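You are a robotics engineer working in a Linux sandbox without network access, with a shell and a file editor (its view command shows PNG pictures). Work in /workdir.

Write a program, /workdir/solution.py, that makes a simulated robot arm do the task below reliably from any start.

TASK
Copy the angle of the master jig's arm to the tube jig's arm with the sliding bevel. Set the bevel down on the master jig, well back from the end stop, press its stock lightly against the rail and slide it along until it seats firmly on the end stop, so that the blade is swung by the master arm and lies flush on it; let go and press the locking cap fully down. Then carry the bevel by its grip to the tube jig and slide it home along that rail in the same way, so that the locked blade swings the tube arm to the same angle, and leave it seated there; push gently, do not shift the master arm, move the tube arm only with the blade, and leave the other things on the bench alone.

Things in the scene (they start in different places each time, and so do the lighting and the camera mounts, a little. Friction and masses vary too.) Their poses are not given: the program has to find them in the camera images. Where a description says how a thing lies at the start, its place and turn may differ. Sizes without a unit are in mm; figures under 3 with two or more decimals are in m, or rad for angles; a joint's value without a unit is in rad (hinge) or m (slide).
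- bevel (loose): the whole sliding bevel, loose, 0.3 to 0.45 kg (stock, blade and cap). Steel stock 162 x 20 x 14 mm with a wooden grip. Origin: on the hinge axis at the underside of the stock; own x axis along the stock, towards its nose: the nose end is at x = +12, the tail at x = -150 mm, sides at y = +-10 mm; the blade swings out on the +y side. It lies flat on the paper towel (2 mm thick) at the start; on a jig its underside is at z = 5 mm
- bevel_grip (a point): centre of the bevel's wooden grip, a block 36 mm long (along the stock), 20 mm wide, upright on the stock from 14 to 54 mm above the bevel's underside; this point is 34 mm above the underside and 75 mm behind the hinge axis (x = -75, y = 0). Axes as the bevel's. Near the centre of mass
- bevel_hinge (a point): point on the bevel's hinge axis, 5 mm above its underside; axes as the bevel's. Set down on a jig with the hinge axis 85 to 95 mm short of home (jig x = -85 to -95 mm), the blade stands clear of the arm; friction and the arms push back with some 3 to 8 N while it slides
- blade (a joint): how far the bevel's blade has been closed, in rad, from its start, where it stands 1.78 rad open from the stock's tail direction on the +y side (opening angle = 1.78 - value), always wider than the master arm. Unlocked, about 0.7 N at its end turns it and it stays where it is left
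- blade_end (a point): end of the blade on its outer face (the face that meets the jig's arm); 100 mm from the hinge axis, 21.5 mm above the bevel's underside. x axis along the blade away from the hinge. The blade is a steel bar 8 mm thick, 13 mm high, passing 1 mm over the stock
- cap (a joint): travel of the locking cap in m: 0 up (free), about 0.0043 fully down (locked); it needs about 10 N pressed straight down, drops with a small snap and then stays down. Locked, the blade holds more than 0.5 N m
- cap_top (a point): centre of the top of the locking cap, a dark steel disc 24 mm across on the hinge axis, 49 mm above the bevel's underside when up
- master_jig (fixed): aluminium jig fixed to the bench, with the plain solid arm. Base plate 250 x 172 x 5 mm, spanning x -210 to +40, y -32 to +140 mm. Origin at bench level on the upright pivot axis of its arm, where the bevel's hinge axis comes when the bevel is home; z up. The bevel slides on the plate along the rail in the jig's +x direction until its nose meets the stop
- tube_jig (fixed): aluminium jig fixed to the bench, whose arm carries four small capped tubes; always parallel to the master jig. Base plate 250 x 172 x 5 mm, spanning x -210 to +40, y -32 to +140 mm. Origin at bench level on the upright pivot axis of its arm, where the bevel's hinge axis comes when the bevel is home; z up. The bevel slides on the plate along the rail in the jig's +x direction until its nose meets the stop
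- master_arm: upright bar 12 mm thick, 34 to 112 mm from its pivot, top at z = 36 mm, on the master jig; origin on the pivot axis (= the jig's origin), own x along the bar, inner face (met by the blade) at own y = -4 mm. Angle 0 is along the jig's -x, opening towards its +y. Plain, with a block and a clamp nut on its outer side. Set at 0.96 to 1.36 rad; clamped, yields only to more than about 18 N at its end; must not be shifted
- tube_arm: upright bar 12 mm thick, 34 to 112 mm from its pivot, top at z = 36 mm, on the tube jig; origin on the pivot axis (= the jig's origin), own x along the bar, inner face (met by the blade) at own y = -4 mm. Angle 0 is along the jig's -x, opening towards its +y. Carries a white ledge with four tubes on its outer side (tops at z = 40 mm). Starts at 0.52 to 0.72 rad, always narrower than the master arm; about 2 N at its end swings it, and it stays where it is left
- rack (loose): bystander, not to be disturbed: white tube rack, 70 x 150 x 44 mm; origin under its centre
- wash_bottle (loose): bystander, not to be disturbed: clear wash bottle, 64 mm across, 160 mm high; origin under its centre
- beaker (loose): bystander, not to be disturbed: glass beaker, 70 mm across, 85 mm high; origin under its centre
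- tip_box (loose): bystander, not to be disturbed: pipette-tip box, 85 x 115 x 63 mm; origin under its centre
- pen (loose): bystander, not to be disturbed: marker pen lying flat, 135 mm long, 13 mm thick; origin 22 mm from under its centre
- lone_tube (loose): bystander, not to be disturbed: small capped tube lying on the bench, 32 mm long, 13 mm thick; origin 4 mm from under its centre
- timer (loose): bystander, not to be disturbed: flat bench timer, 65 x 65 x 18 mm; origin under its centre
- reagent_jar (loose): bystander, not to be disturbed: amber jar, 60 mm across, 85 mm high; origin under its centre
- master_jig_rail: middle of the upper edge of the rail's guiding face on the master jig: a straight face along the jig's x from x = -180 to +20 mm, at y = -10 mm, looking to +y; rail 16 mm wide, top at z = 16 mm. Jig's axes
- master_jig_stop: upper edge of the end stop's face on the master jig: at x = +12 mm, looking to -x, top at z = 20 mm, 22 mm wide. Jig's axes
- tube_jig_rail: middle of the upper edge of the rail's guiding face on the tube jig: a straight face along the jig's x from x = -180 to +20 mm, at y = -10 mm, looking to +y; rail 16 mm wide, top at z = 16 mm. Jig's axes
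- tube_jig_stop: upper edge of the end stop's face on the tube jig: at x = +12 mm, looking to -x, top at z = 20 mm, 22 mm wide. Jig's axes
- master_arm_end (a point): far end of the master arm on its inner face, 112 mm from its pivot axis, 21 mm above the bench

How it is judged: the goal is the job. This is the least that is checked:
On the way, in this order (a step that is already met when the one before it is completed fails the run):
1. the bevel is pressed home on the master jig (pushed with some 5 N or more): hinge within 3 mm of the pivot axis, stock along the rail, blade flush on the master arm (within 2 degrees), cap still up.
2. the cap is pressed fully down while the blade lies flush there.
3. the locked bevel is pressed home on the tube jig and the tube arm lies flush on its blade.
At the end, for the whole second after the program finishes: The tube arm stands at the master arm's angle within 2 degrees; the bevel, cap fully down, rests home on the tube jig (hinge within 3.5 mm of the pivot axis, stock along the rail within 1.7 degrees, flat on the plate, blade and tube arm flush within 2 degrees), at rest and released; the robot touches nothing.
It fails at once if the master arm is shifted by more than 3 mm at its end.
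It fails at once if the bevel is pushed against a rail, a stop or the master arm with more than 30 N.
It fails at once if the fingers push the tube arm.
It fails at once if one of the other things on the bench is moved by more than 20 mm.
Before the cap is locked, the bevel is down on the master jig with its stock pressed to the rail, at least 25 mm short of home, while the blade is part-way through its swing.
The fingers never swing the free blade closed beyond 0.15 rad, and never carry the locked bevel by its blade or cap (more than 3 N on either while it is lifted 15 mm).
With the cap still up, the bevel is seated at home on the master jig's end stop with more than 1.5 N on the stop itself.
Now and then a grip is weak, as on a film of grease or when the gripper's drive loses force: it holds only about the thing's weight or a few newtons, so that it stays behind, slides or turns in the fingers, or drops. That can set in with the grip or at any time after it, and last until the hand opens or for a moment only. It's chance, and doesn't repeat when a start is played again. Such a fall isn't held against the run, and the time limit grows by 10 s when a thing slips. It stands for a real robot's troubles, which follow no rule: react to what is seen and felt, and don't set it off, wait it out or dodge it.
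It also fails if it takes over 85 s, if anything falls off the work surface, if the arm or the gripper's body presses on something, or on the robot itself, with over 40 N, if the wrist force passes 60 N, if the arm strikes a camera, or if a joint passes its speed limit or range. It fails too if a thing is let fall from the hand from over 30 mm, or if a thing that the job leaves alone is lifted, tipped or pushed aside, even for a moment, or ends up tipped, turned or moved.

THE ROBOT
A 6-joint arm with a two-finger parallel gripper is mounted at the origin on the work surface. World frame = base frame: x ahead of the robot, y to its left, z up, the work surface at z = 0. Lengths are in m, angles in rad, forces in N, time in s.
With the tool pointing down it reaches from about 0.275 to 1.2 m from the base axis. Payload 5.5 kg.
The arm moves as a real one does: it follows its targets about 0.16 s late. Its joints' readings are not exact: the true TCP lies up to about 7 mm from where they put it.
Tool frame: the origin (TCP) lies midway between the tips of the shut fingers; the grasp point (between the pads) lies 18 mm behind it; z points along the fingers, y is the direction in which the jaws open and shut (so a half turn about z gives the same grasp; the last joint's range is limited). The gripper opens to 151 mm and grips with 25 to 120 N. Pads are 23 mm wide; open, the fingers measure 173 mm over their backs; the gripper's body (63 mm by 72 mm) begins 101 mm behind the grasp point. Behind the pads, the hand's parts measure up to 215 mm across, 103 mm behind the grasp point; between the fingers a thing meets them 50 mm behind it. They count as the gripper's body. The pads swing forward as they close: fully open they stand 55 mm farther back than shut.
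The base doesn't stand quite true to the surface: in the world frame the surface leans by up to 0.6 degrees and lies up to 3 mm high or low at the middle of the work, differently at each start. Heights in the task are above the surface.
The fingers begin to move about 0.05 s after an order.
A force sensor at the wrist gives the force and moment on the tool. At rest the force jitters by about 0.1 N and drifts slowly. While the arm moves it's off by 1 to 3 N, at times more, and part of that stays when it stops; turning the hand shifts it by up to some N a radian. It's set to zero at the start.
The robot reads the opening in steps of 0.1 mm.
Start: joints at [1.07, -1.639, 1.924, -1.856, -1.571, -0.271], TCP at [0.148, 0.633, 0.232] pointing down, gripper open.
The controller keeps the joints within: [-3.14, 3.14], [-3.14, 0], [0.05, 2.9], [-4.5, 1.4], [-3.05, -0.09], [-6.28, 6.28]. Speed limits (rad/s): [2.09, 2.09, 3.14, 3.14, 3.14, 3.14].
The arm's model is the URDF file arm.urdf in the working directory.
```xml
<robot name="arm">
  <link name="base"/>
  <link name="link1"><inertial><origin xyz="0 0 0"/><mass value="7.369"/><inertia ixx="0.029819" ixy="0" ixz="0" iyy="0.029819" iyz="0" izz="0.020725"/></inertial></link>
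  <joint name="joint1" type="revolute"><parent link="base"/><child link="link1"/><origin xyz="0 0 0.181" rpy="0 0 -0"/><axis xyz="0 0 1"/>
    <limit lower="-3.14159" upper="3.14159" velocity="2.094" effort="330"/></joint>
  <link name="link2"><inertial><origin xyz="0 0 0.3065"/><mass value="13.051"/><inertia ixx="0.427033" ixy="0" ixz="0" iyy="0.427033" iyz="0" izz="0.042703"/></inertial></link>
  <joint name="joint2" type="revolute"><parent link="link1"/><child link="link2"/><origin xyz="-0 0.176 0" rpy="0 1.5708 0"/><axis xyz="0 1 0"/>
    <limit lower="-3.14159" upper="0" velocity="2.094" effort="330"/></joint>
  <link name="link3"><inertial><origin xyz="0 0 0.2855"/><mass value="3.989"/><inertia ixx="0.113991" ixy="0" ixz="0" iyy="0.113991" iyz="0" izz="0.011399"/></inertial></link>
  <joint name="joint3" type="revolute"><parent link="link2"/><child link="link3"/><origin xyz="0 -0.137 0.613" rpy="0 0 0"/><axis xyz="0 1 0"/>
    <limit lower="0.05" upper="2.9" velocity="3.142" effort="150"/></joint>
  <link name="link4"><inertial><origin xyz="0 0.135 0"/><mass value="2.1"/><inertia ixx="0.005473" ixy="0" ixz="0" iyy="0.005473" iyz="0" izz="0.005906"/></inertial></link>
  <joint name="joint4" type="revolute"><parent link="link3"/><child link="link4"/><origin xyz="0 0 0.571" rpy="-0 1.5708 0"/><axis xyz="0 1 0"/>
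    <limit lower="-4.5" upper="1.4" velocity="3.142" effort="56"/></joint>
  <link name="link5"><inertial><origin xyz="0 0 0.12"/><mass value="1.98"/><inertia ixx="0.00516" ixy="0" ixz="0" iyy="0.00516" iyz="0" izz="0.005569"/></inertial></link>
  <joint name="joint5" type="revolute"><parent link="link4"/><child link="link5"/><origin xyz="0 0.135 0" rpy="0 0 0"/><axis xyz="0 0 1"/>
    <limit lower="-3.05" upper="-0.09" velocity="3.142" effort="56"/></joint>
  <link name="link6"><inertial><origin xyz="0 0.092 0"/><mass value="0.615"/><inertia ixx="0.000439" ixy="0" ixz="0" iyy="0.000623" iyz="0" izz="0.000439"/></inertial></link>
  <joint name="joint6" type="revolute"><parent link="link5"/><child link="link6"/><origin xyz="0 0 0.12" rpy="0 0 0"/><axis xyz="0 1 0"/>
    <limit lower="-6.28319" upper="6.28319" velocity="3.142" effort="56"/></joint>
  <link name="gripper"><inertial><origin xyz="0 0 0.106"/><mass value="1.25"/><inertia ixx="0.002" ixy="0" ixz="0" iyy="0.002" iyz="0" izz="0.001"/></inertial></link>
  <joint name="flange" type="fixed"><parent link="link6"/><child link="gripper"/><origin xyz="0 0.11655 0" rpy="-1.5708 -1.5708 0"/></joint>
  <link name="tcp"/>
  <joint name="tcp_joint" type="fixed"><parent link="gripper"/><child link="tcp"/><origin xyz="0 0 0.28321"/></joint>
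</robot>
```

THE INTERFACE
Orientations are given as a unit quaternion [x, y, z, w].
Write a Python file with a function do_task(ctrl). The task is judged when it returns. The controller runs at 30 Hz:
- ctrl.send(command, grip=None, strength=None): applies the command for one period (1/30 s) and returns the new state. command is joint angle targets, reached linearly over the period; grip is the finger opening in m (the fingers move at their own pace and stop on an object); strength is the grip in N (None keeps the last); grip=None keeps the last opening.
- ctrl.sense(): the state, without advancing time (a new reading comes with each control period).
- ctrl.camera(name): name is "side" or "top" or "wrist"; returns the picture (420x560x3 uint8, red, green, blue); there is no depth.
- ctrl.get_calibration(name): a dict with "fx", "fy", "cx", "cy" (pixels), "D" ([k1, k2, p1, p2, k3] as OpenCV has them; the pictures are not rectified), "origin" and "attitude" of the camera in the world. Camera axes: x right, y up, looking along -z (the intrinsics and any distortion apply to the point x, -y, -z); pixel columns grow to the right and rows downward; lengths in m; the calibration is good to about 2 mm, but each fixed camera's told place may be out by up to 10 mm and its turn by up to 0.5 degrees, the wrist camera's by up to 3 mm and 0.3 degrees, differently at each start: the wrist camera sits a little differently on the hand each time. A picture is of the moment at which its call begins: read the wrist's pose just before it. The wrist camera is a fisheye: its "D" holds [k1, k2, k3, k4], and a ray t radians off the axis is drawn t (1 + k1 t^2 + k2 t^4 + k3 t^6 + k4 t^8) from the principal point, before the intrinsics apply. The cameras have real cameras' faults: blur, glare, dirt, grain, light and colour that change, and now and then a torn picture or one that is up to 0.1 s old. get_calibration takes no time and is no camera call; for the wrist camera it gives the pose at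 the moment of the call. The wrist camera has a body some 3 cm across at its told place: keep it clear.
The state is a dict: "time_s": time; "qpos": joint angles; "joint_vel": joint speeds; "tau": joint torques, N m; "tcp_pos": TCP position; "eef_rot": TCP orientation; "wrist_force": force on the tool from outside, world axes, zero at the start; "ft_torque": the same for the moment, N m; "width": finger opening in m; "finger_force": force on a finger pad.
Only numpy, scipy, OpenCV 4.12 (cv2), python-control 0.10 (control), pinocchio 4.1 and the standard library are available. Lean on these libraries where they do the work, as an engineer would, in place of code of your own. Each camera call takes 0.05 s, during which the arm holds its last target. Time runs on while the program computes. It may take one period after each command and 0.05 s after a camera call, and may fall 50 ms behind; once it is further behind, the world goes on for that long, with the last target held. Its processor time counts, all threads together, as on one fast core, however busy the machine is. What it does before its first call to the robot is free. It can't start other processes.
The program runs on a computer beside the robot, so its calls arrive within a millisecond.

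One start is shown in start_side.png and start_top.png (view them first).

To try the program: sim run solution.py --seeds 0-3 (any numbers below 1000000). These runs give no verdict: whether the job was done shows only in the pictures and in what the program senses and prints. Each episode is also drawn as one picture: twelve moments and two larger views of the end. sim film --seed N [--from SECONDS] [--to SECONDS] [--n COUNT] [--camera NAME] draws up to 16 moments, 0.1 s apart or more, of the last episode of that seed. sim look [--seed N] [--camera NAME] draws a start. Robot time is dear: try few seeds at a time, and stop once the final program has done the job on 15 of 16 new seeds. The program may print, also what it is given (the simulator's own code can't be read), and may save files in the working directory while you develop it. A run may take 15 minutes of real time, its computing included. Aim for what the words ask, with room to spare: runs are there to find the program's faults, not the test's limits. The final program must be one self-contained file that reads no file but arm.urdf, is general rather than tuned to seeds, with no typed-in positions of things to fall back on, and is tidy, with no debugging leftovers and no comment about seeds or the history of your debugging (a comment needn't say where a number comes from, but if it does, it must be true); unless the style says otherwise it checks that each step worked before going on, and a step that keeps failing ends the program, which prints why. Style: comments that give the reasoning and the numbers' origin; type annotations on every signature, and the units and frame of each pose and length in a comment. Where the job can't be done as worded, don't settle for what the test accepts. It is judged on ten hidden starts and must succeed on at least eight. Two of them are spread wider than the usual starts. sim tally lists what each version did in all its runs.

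View /workdir/start_side.png

View /workdir/start_top.png

```bash
cd /workdir; ls -la; sim --help; cat arm.urdf | head -5; nproc; python -c "import matplotlib"; python --version
```

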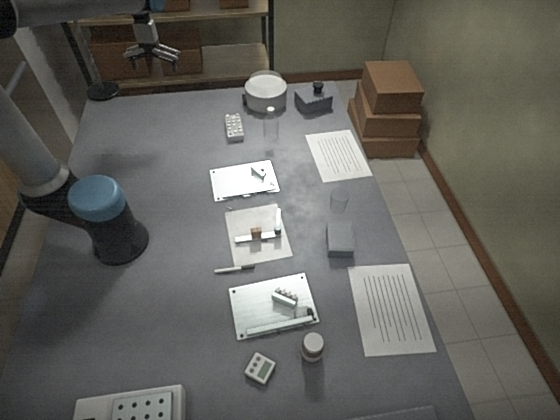

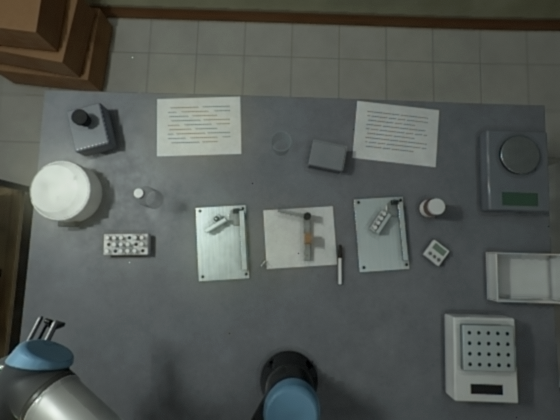

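```text
total 548
drwxr-xr-x  3 agent agent   4096 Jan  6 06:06 .
drwxr-xr-x 23 root  root    4096 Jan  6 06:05 ..
-rw-r--r--  1 agent agent   2863 Jan  1  1970 arm.urdf
drwxr-xr-x  2 agent agent   4096 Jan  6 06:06 pics
-rw-r--r--  1 agent agent 296630 Jan  1  1970 start_side.png
-rw-r--r--  1 agent agent 245512 Jan  1  1970 start_top.png
usage: sim [-h] {run,look,film,tally} ...

positional arguments:
  {run,look,film,tally}

options:
  -h, --help            show this help message and exit
<robot name="arm">
  <link name="base"/>
  <link name="link1"><inertial><origin xyz="0 0 0"/><mass value="7.369"/><inertia ixx="0.029819" ixy="0" ixz="0" iyy="0.029819" iyz="0" izz="0.020725"/></inertial></link>
  <joint name="joint1" type="revolute"><parent link="base"/><child link="link1"/><origin xyz="0 0 0.181" rpy="0 0 -0"/><axis xyz="0 0 1"/>
    <limit lower="-3.14159" upper="3.14159" velocity="2.094" effort="330"/></joint>
4
Python 3.13.15
```

```bash
cd /workdir; for c in run look film tally; do sim $c --help; done; ls pics; python -c "import matplotlib; print(matplotlib.__version__)"; pip list 2>/dev/null
```

```bash
cd /workdir; for s in 1 2 3; do sim look --seed $s --camera top; done; sim look --seed 1 --camera wrist; ls pics
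```

```text
usage: sim run [-h] [--seeds SEEDS] [--film] program

positional arguments:
  program

options:
  -h, --help     show this help message and exit
  --seeds SEEDS
  --film
usage: sim look [-h] [--seed SEED] [--camera CAMERA]

options:
  -h, --help       show this help message and exit
  --seed SEED
  --camera CAMERA
usage: sim film [-h] [--seed SEED] [--from START] [--to STOP] [--n N]
                [--camera CAMERA]

options:
  -h, --help       show this help message and exit
  --seed SEED
  --from START
  --to STOP
  --n N
  --camera CAMERA
usage: sim tally [-h] [program]

positional arguments:
  program

options:
  -h, --help  show this help message and exit
3.11.2
```

```text
picture: /workdir/pics/look_1.png
picture: /workdir/pics/look_2.png
picture: /workdir/pics/look_3.png
picture: /workdir/pics/look_4.png
look_1.png
look_2.png
look_3.png
look_4.png
```

```bash
cd /workdir; for s in 4 5 6 7 8 9; do sim look --seed $s --camera top; done; python -c "
import cv2,numpy as np
ims=[cv2.imread(f'pics/look_{i}.png') for i in [1,2,3,4,5,6,7,8,9]]
print([i.shape for i in ims])
cv2.imwrite('m.png',np.vstack([np.hstack(ims[i:i+3]) for i in (0,3,6)]))"
```

View /workdir/m.png

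```text
picture: /workdir/pics/look_5.png
picture: /workdir/pics/look_6.png
picture: /workdir/pics/look_7.png
picture: /workdir/pics/look_8.png
picture: /workdir/pics/look_9.png
picture: /workdir/pics/look_10.png
[(420, 560, 3), (420, 560, 3), (420, 560, 3), (420, 560, 3), (420, 560, 3), (420, 560, 3), (420, 560, 3), (420, 560, 3), (420, 560, 3)]
```

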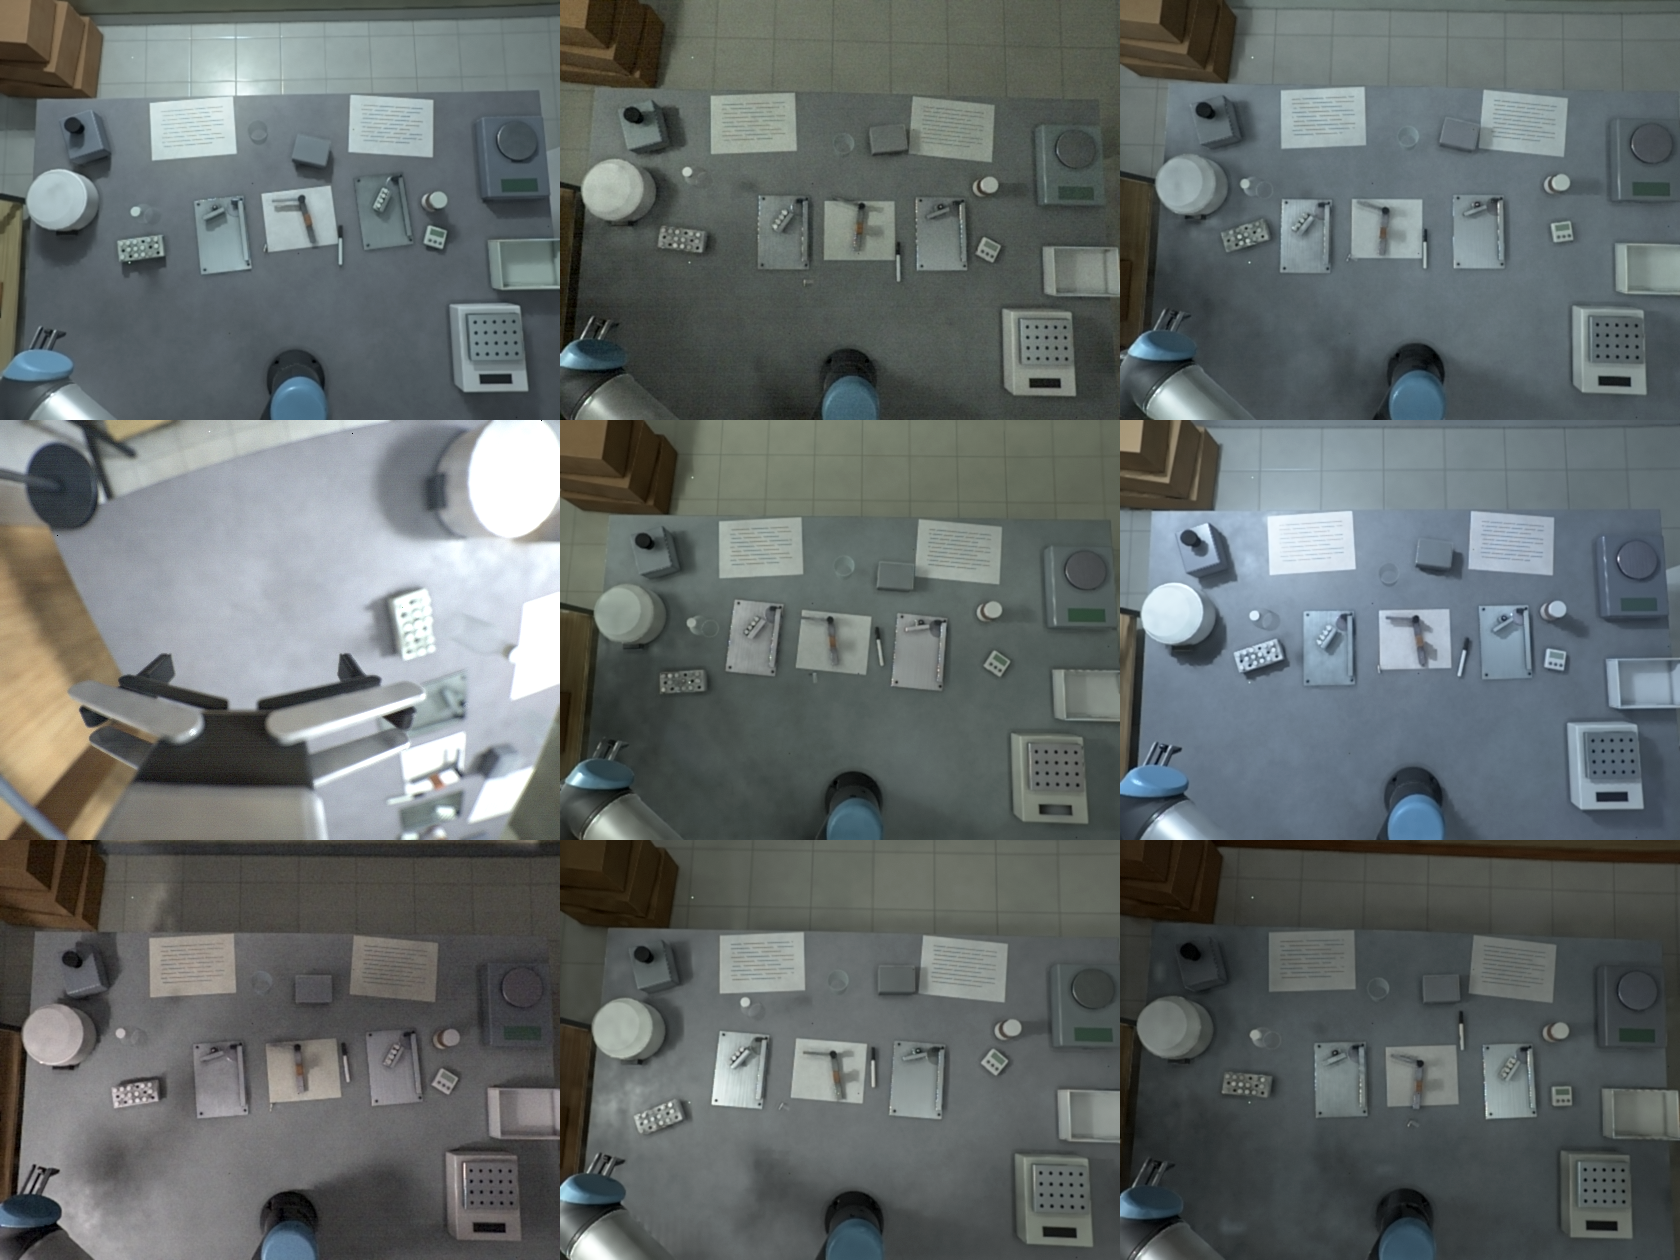

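```bash
cd /workdir; mkdir -p d; cat > probe.py <<'E'
import numpy as np, cv2, pickle, os, time
def do_task(ctrl):
    s=ctrl.sense(); print(s)
    D={}
    for n in ("top","side","wrist"):
        c=ctrl.get_calibration(n); print(n,c)
        D[n]=(c,ctrl.camera(n))
    print(os.getcwd())
    pickle.dump((s,D),open(f"d/p_{int(time.time()*1000)}.pkl","wb"))
E
sim run probe.py --seeds 0-9 | head -30; ls d pics
```

```text
seed 0: ran (1.45 s)
  peaks (forces smoothed over 0.04 s; joint_speed as a share of its limit): {'wrist_N': 0.05, 'joint_speed': 0.0}
  printed:
    {'time_s': 0.0, 'qpos': array([ 1.06999029, -1.63870525,  1.92421865, -1.85629642, -1.57079975,
           -0.27102533]), 'joint_vel': array([ 0.00059787, -0.00041434, -0.00162402, -0.00065967, -0.00142392,
           -0.00023465]), 'tau': array([ 5.93708717e-02, -4.08517975e+01, -4.70441585e+01, -4.51522090e+00,
           -1.32674170e-02,  9.56293666e-03]), 'tcp_pos': array([0.14806801, 0.63291512, 0.23200127]), 'eef_rot': array([ 7.83506223e-01,  6.21383938e-01, -5.46189654e-06,  4.16537093e-06]), 'wrist_force': array([0., 0., 0.]), 'ft_torque': array([-5.25705618e-05, -7.39684600e-04,  4.47442907e-04]), 'finger_force': 0.0, 'width': 0.150822}
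    top {'fx': 374.24333333333334, 'fy': 374.24333333333334, 'cx': 279.5, 'cy': 209.5, 'D': array([-0.05,  0.06,  0.  ,  0.  ,  0.  ]), 'origin': array([0.4400343 , 0.03042799, 1.2532324 ]), 'attitude': array([-0.03529569,  0.03282273,  0.70994143, -0.70260945])}
    side {'fx': 381.5233333333333, 'fy': 381.5233333333333, 'cx': 279.5, 'cy': 209.5, 'D': array([-0.05,  0.06,  0.  ,  0.  ,  0.  ]), 'origin': array([ 0.44031566, -0.81973699,  1.08645581]), 'attitude': array([ 0.34234983, -0.02207874, -0.05949836,  0.93742683])}
    wrist {'fx': 207.41875000000002, 'fy': 207.9, 'cx': 279.5, 'cy': 209.5, 'D': array([0.3497, 0.0012, 0.    , 0.    ]), 'origin': array([0.18840699, 0.72066284, 0.45556042]), 'attitude': array([-0.17522084,  0.02067971, -0.11282969,  0.97782384])}
    /workdir
seed 1: ran (1.45 s)
  peaks (forces smoothed over 0.04 s; joint_speed as a share of its limit): {'wrist_N': 0.03, 'joint_speed': 0.0}
  printed:
    {'time_s': 0.0, 'qpos': array([ 1.07000211, -1.63869443,  1.92420217, -1.85630806, -1.57079639,
           -0.270994  ]), 'joint_vel': array([-0.00030616,  0.00016663, -0.00133883,  0.0002586 ,  0.00103296,
            0.00130812]), 'tau': array([-4.22540609e-01, -4.01160305e+01, -4.71787423e+01, -4.54107284e+00,
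            7.89457954e-05,  2.21140425e-02]), 'tcp_pos': array([0.14806628, 0.63293018, 0.2320069 ]), 'eef_rot': array([ 7.83512281e-01,  6.21376300e-01,  1.85338702e-06, -7.45716513e-07]), 'wrist_force': array([0., 0., 0.]), 'ft_torque': array([0.00857337, 0.00571525, 0.00323054]), 'finger_force': 0.0, 'width': 0.150822}
    top {'fx': 374.24333333333334, 'fy': 374.24333333333334, 'cx': 279.5, 'cy': 209.5, 'D': array([-0.05,  0.06,  0.  ,  0.  ,  0.  ]), 'origin': array([0.42787551, 0.05018169, 1.26937525]), 'attitude': array([-0.03592814,  0.03311731,  0.71337298, -0.69907897])}
    side {'fx': 381.5233333333333, 'fy': 381.5233333333333, 'cx': 279.5, 'cy': 209.5, 'D': array([-0.05,  0.06,  0.  ,  0.  ,  0.  ]), 'origin': array([ 0.44895103, -0.7991582 ,  1.1046294 ]), 'attitude': array([ 0.33405042, -0.01297242, -0.07822294,  0.93921414])}
    wrist {'fx': 207.41875000000002, 'fy': 207.9, 'cx': 279.5, 'cy': 209.5, 'D': array([0.3497, 0.0012, 0.    , 0.    ]), 'origin': array([0.18840814, 0.72066274, 0.45556265]), 'attitude': array([-0.17522078,  0.02067967, -0.11282965,  0.97782386])}
    /workdir
seed 2: ran (1.45 s)
  peaks (forces smoothed over 0.04 s; joint_speed as a share of its limit): {'wrist_N': 0.03, 'joint_speed': 0.0}
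  printed:
    {'time_s': 0.0, 'qpos': array([ 1.07001799, -1.63869396,  1.92420954, -1.85629748, -1.57080935,
           -0.27098455]), 'joint_vel': array([-0.00038593, -0.00058241,  0.00092373,  0.0004124 ,  0.00086188,
           -0.00095623]), 'tau': array([ 1.76836250e-01, -4.10805024e+01, -4.70120631e+01, -4.50914969e+00,
           -7.88702586e-03, -1.71413102e-02]), 'tcp_pos': array([0.14805677, 0.63292273, 0.23200041]), 'eef_rot': array([ 7.83510286e-01,  6.21378814e-01, -4.11695127e-06,  8.80712021e-06]), 'wrist_force': array([0., 0., 0.]), 'ft_torque': array([-0.00013161,  0.00124552,  0.00093924]), 'finger_force': 0.0, 'width': 0.150822}
    top {'fx': 374.24333333333334, 'fy': 374.24333333333334, 'cx': 279.5, 'cy': 209.5, 'D': array([-0.05,  0.06,  0.  ,  0.  ,  0.  ]), 'origin': array([0.43005277, 0.05566232, 1.27756779]), 'attitude': array([ 0.03133975, -0.04297513, -0.70086677,  0.71130635])}
d:
p_1799215677373.pkl
p_1799215677950.pkl
p_1799215678387.pkl
p_1799215679632.pkl
p_1799215688897.pkl
p_1799215689998.pkl
p_1799215690176.pkl
p_1799215691412.pkl

pics:
look_1.png
look_10.png
look_2.png
look_3.png
look_4.png
look_5.png
look_6.png
look_7.png
look_8.png
look_9.png
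```

```bash
cd /workdir; cat > util.py <<'E'
import numpy as np, cv2
from scipy.spatial.transform import Rotation as Rot
def project(c,P,fish):
    R=Rot.from_quat(c['attitude']).as_matrix()
    p=(P-c['origin'])@R*[1,-1,-1]
    D=c['D']
    if fish:
        r=np.hypot(p[...,0],p[...,1])+1e-12; t=np.arctan2(r,p[...,2]); s=t*(1+D[0]*t**2+D[1]*t**4)/r
        x,y=p[...,0]*s,p[...,1]*s
    else:
        x,y=p[...,0]/p[...,2],p[...,1]/p[...,2]; r2=x*x+y*y; s=1+D[0]*r2+D[1]*r2*r2; x,y=x*s,y*s
    return np.stack([x*c['fx']+c['cx'],y*c['fy']+c['cy']],-1)
def ortho(c,im,fish,x0,x1,y0,y1,z,res):
    X,Y=np.meshgrid(np.arange(x1,x0,-res),np.arange(y1,y0,-res),indexing='ij')
    uv=project(c,np.stack([X,Y,X*0+z],-1),fish).astype(np.float32)
    return cv2.remap(im,uv[...,0],uv[...,1],cv2.INTER_CUBIC)
E
python - <<'E'
import pickle,glob,cv2,numpy as np
from util import *
o=[]
for f in sorted(glob.glob('d/p_*')):
    s,D=pickle.load(open(f,'rb'))
    o.append(ortho(*D['top'],False,.35,.8,-.5,.5,.005,.001)[...,::-1])
cv2.imwrite('m.png',np.vstack([np.hstack(o[i:i+2]) for i in (0,2,4,6)]))
c=D['wrist'][0];R=Rot.from_quat(s['eef_rot']).as_matrix()
print(R.T@(c['origin']-s['tcp_pos']),R.T@Rot.from_quat(c['attitude']).as_matrix(),R)
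E
```

View /workdir/m.png

```text
[ 0.09461344  0.01929362 -0.22355375] [[-1.31783831e-04  9.37734105e-01  3.47353900e-01]
 [ 9.99999582e-01 -1.90648218e-04  8.94076941e-04]
 [ 9.04628842e-04  3.47353872e-01 -9.37733688e-01]] [[ 2.27773768e-01  9.73714080e-01  6.64678749e-06]
 [ 9.73714080e-01 -2.27773768e-01  1.71109633e-05]
 [ 1.81751498e-05  2.57464197e-06 -1.00000000e+00]]
```

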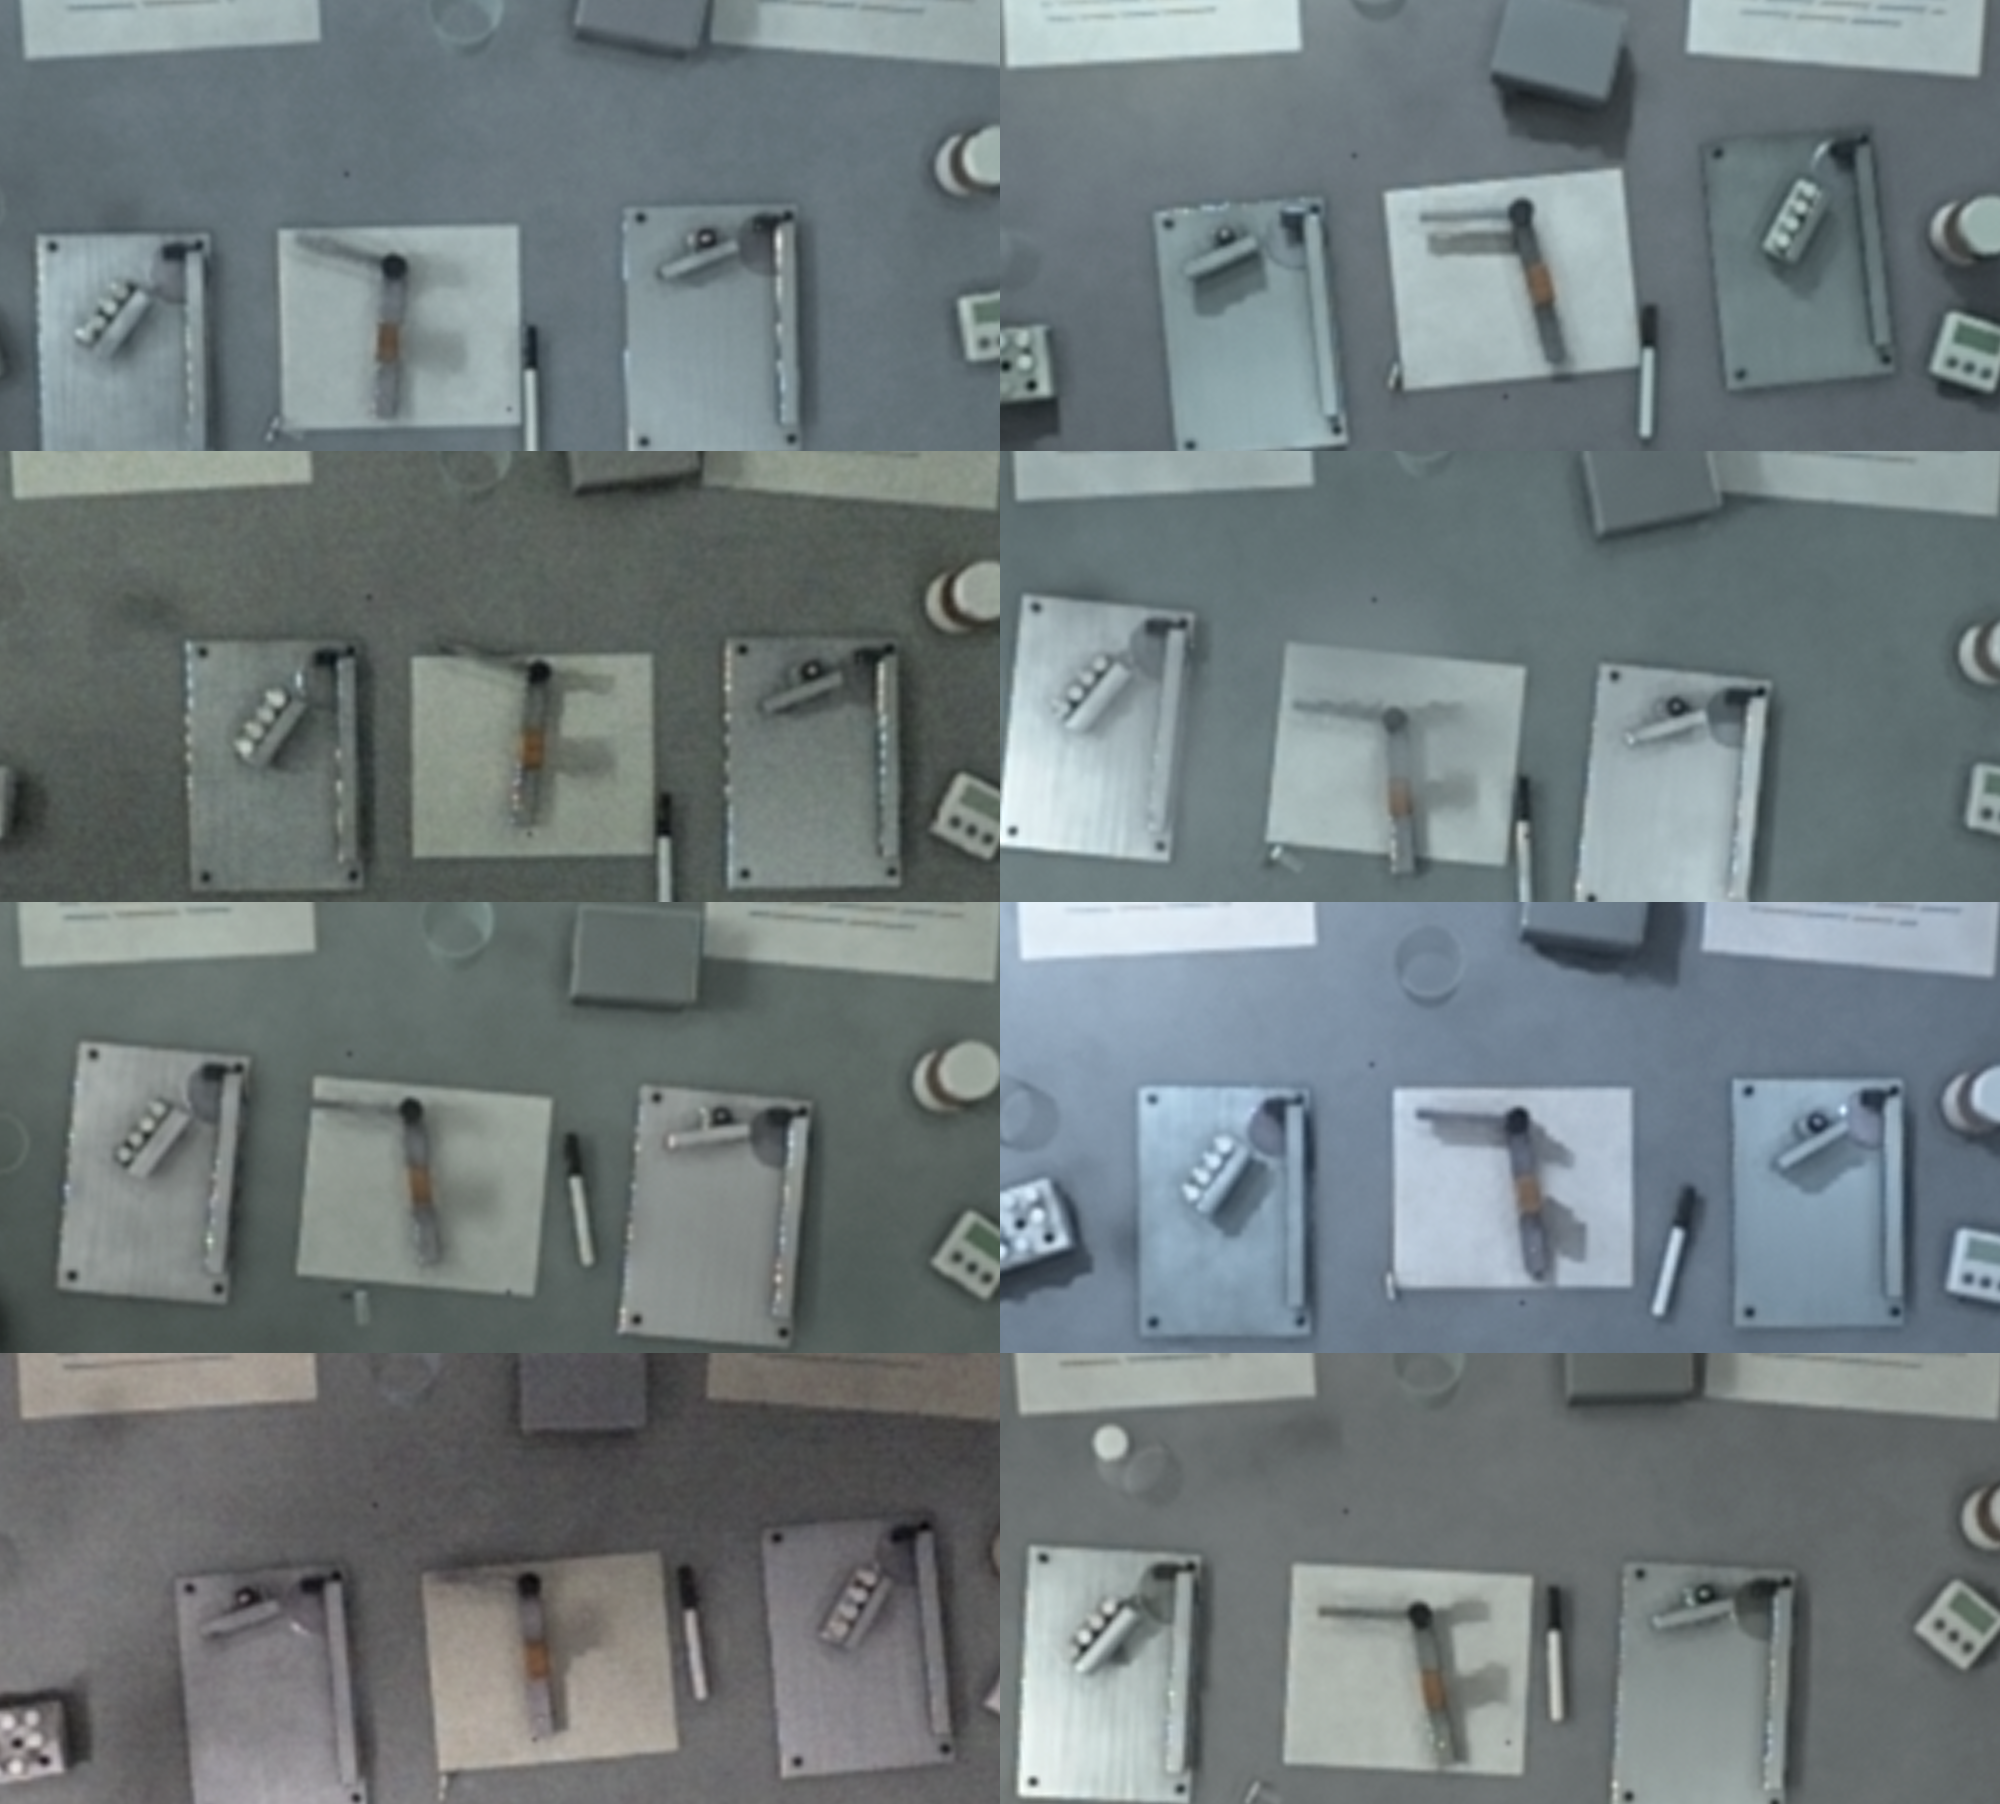

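```bash
cd /workdir; cat > vis1.py <<'E'
import numpy as np, cv2, pickle, glob, time
from util import *
from scipy import ndimage as ndi
RES=.002; X1,Y1=.95,.75
SCREWS=np.array([[-.2,-.022],[-.2,.13],[.03,.13],[.03,-.022]])
def dog(g,s1,s2): return cv2.GaussianBlur(g,(0,0),s2)-cv2.GaussianBlur(g,(0,0),s1)
def samp(m,P): return ndi.map_coordinates(m,[(X1-P[...,0])/RES,(Y1-P[...,1])/RES],order=1,mode='nearest')
def coarse(c,im):
    o=ortho(c,im,False,.2,X1,-Y1,Y1,.005,RES)
    g=np.log(o.astype(np.float32).mean(2)+8)
    s=cv2.GaussianBlur(g,(0,0),1.0)
    r=cv2.morphologyEx(s,cv2.MORPH_BLACKHAT,cv2.getStructuringElement(cv2.MORPH_ELLIPSE,(11,11)))
    gs=cv2.GaussianBlur(g,(0,0),2.0)
    xx=cv2.Sobel(gs,-1,2,0)/4;yy=cv2.Sobel(gs,-1,0,2)/4;xy=cv2.Sobel(gs,-1,1,1)/4
    r=((xx+yy)/2-np.hypot((xx-yy)/2,xy))*16
    return o,np.maximum(r,0)
if __name__=="__main__":
    out=[]
    for f in sorted(glob.glob('d/p_*')):
        s,D=pickle.load(open(f,'rb'))
        o,r=coarse(*D['top'])
        pk=np.argwhere((r==ndi.maximum_filter(r,7))&(r>.12)); print(len(pk))
        out.append(np.clip(r*400,0,255).astype(np.uint8))
    cv2.imwrite('m.png',np.vstack([np.hstack(out[i:i+2]) for i in (0,2,4,6)]))
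E
python vis1.py
```

View /workdir/m.png

```text
101
99
153
76
91
103
117
97
```

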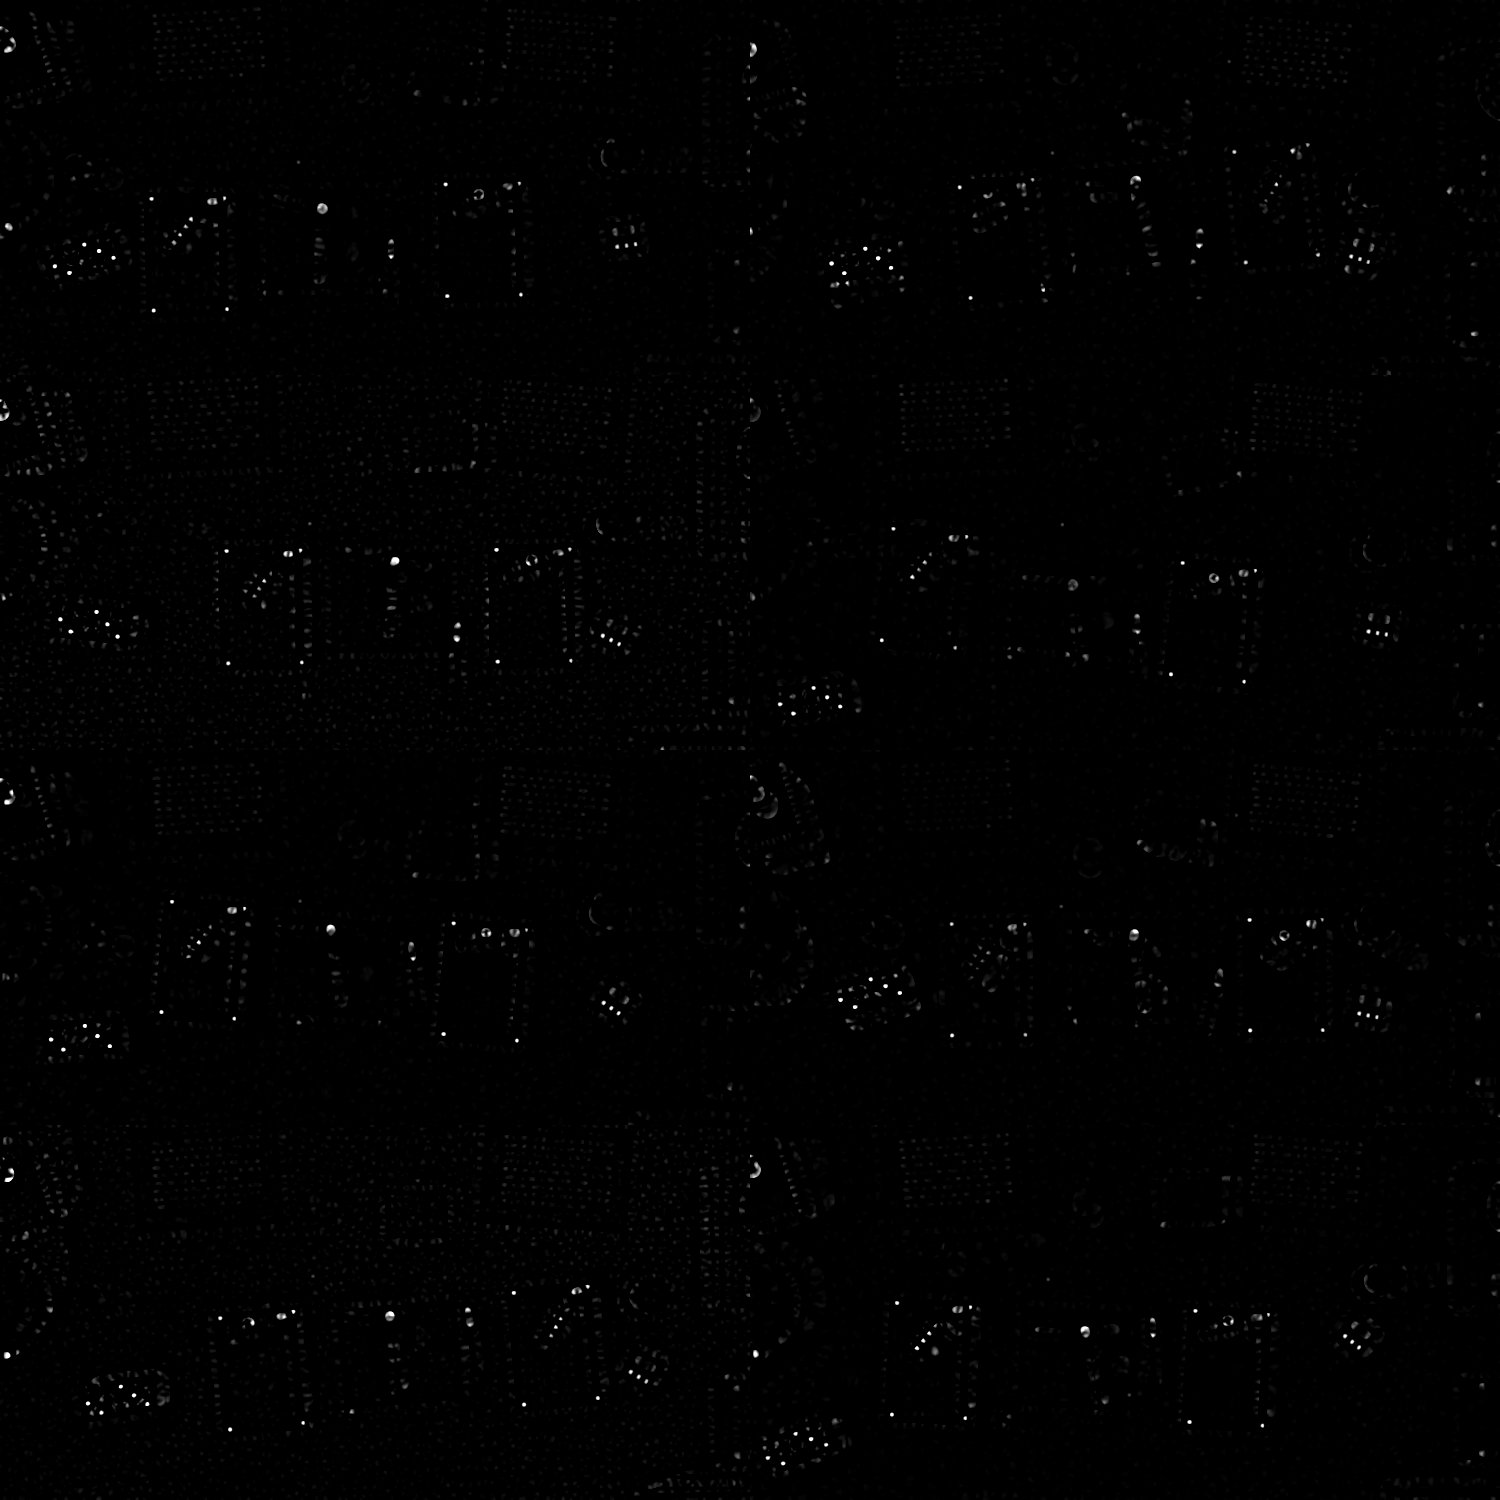

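```bash
cd /workdir; cat > base.py <<'E'
import numpy as np, cv2, pickle, time, itertools
import pinocchio as pin
from scipy import ndimage as ndi
from scipy.spatial.transform import Rotation as Rot
DT=1/30
def project(c,P,fish):
    R=Rot.from_quat(c['attitude']).as_matrix()
    p=(P-c['origin'])@R*[1,-1,-1]
    D=c['D']
    if fish:
        r=np.hypot(p[...,0],p[...,1])+1e-12; t=np.arctan2(r,p[...,2]); s=t*(1+D[0]*t**2+D[1]*t**4)/r
        x,y=p[...,0]*s,p[...,1]*s
    else:
        x,y=p[...,0]/p[...,2],p[...,1]/p[...,2]; r2=x*x+y*y; s=1+D[0]*r2+D[1]*r2*r2; x,y=x*s,y*s
    return np.stack([x*c['fx']+c['cx'],y*c['fy']+c['cy']],-1)
def ortho(c,im,fish,x0,x1,y0,y1,z,res):
    X,Y=np.meshgrid(np.arange(x1,x0,-res),np.arange(y1,y0,-res),indexing='ij')
    uv=project(c,np.stack([X,Y,X*0+z],-1),fish).astype(np.float32)
    return cv2.remap(im,uv[...,0],uv[...,1],cv2.INTER_CUBIC)
RES=.002; X1,Y1=.95,.75
SCREWS=np.array([[-.198,-.020],[-.198,.128],[.028,.128],[.028,-.020],[.022,.002]])
def samp(m,P): return ndi.map_coordinates(m,[(X1-P[...,0])/RES,(Y1-P[...,1])/RES],order=1,mode='nearest')
def r2(a): return np.array([[np.cos(a),-np.sin(a)],[np.sin(a),np.cos(a)]])
def coarse(c,im):
    o=ortho(c,im,False,.2,X1,-Y1,Y1,.005,RES)
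    g=np.log(o.astype(np.float32).mean(2)+8)
    gs=cv2.GaussianBlur(g,(0,0),2.0)
    xx=cv2.Sobel(gs,-1,2,0)/4;yy=cv2.Sobel(gs,-1,0,2)/4;xy=cv2.Sobel(gs,-1,1,1)/4
    r=np.maximum(((xx+yy)/2-np.hypot((xx-yy)/2,xy))*16,0)
    pk=np.argwhere((r==ndi.maximum_filter(r,7))&(r>.15))
    P=np.array([X1,Y1])-pk*RES
    rr=np.minimum(ndi.maximum_filter(r,3),.4)
    H=[]
    for a,b in itertools.permutations(P,2):
        d=b-a
        if abs(np.hypot(*d)-.226)<.008:
            yaw=np.arctan2(d[1],d[0]); o0=(a+b)/2-r2(yaw)@[-.085,.128]
            H.append((samp(rr,o0+SCREWS@r2(yaw).T).sum(),*o0,yaw))
    H.sort(reverse=True)
    J=[]
    for h in H:
        if all(np.hypot(h[1]-j[1],h[2]-j[2])>.1 for j in J): J.append(h)
    f=cv2.GaussianBlur(o.astype(np.float32),(0,0),2.5)
    org=(f[...,0]-f[...,2])/(f.sum(2)+30)
    mid=(np.array(J[0][1:3])+J[1][1:3])/2+[-.08,.05]
    I,K=np.indices(org.shape); org[np.hypot(X1-I*RES-mid[0],Y1-K*RES-mid[1])>.16]=-1
    gp=np.array([X1,Y1])-np.array(np.unravel_index(org.argmax(),org.shape))*RES
    return J[:4],gp
class Arm:
    def __init__(s,ctrl):
        s.m=pin.buildModelFromUrdf('arm.urdf'); s.d=s.m.createData(); s.f=s.m.getFrameId('tcp'); s.c=ctrl
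        s.s=ctrl.sense(); s.q=s.s['qpos'].copy(); R=Rot.from_quat(s.s['eef_rot']).as_matrix()
        s.x=np.r_[s.s['tcp_pos'],np.arctan2(R[1,0],R[0,0])]; s.log=[]
    def go(s,x,grip=None,strength=None):
        c,n=np.cos(x[3]),np.sin(x[3]); T=pin.SE3(np.array([[c,n,0],[n,-c,0],[0,0,-1.]]),np.array(x[:3]))
        for _ in range(3):
            J=pin.computeFrameJacobian(s.m,s.d,s.q,s.f); pin.framesForwardKinematics(s.m,s.d,s.q)
            s.q=s.q+np.linalg.solve(J,pin.log6(s.d.oMf[s.f].actInv(T)).vector)
        s.x=np.array(x); s.s=s.c.send(s.q,grip,strength); s.log.append((s.x.copy(),s.s))
    def move(s,x,T,grip=None,strength=None):
        a=s.x.copy(); n=int(T/DT)
        for i in range(1,n+1):
            u=i/n; s.go(a+(np.array(x)-a)*u**3*(10-15*u+6*u*u),grip,strength)
    def wait(s,T,grip=None,strength=None): s.move(s.x,T,grip,strength)
E
python - <<'E'
from base import *
import glob
for f in sorted(glob.glob('d/p_*')):
    s,D=pickle.load(open(f,'rb'));t=time.time()
    J,g=coarse(*D['top']);print(np.round(J,3).tolist(),g.round(3),time.time()-t)
E
cat base.py > e1.py; cat >> e1.py <<'E'
def do_task(ctrl):
    A=Arm(ctrl); D=[]
    top=(ctrl.get_calibration('top'),ctrl.camera('top'))
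    J,g=coarse(*top); J=sorted(J[:2],key=lambda j:-j[2])
    def snap(tag):
        A.wait(.4)
        for i in range(2): D.append((tag,ctrl.get_calibration('wrist'),ctrl.camera('wrist'),A.s))
    for k,j in enumerate(J):
        p=np.array(j[1:3])+r2(j[3])@[-.17,.05]
        if k==0: A.move([*p,.22,j[3]],2.2,grip=.06)
        A.move([*p,.12,j[3]],1.0 if k==0 else 2); snap(f'jig{k}')
    A.move([g[0]-.04,g[1],.11,0],1.5); snap('bev')
    pickle.dump((top,J,g,D,A.log),open(f"d/e1_{int(time.time()*1000)}.pkl","wb"))
E
sim run e1.py --seeds 1-3
```

```text
[[2.0, 0.529, 0.32, 0.018], [1.942, 0.557, -0.268, 0.018], [1.603, 0.387, -0.162, -3.133], [1.6, 0.355, 0.425, -3.115]] [0.458 0.112] 0.23111438751220703
[[1.972, 0.562, 0.202, 0.099], [1.677, 0.633, -0.348, 0.1], [1.6, 0.384, 0.294, -3.043], [1.594, 0.455, -0.254, -3.052]] [ 0.516 -0.04 ] 0.17810988426208496
[[2.0, 0.573, 0.17, 0.018], [1.95, 0.576, -0.37, 0.009], [1.606, 0.402, 0.276, -3.133], [1.6, 0.406, -0.262, -3.133]] [ 0.502 -0.032] 0.17206335067749023
[[1.871, 0.535, -0.238, -0.107], [1.832, 0.603, 0.34, -0.107], [1.603, 0.445, 0.465, 3.043], [1.6, 0.377, -0.113, 3.043]] [0.448 0.1  ] 0.1312732696533203
[[2.0, 0.61, 0.283, -0.09], [1.957, 0.566, -0.281, -0.09], [1.602, 0.451, 0.407, 3.051], [1.6, 0.408, -0.157, 3.052]] [0.516 0.08 ] 0.14298653602600098
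[[1.943, 0.577, 0.22, 0.009], [1.704, 0.587, -0.376, 0.009], [1.61, 0.416, -0.266, 3.142], [1.6, 0.406, 0.328, -3.133]] [ 0.508 -0.028] 0.18936514854431152
[[2.0, 0.549, 0.18, 0.09], [1.866, 0.601, -0.406, 0.098], [1.609, 0.42, -0.314, -3.053], [1.6, 0.371, 0.274, -3.052]] [ 0.494 -0.036] 0.17203998565673828
[[1.959, 0.562, 0.33, -0.054], [1.907, 0.546, -0.266, -0.054], [1.6, 0.397, 0.447, 3.097], [1.6, 0.383, -0.148, 3.088]] [0.464 0.068] 0.15744566917419434
seed 1: ran (9.55 s)
  peaks (forces smoothed over 0.04 s; joint_speed as a share of its limit): {'wrist_N': 1.44, 'joint_speed': 0.55}
seed 2: ran (9.55 s)
  peaks (forces smoothed over 0.04 s; joint_speed as a share of its limit): {'wrist_N': 1.41, 'joint_speed': 0.57}
seed 3: ran (9.55 s)
  peaks (forces smoothed over 0.04 s; joint_speed as a share of its limit): {'wrist_N': 1.54, 'joint_speed': 0.72}
seed 1 drawn, picture: /workdir/pics/film_11_1.png
seed 2 drawn, picture: /workdir/pics/film_11_2.png
seed 3 drawn, picture: /workdir/pics/film_11_3.png
3 run
```

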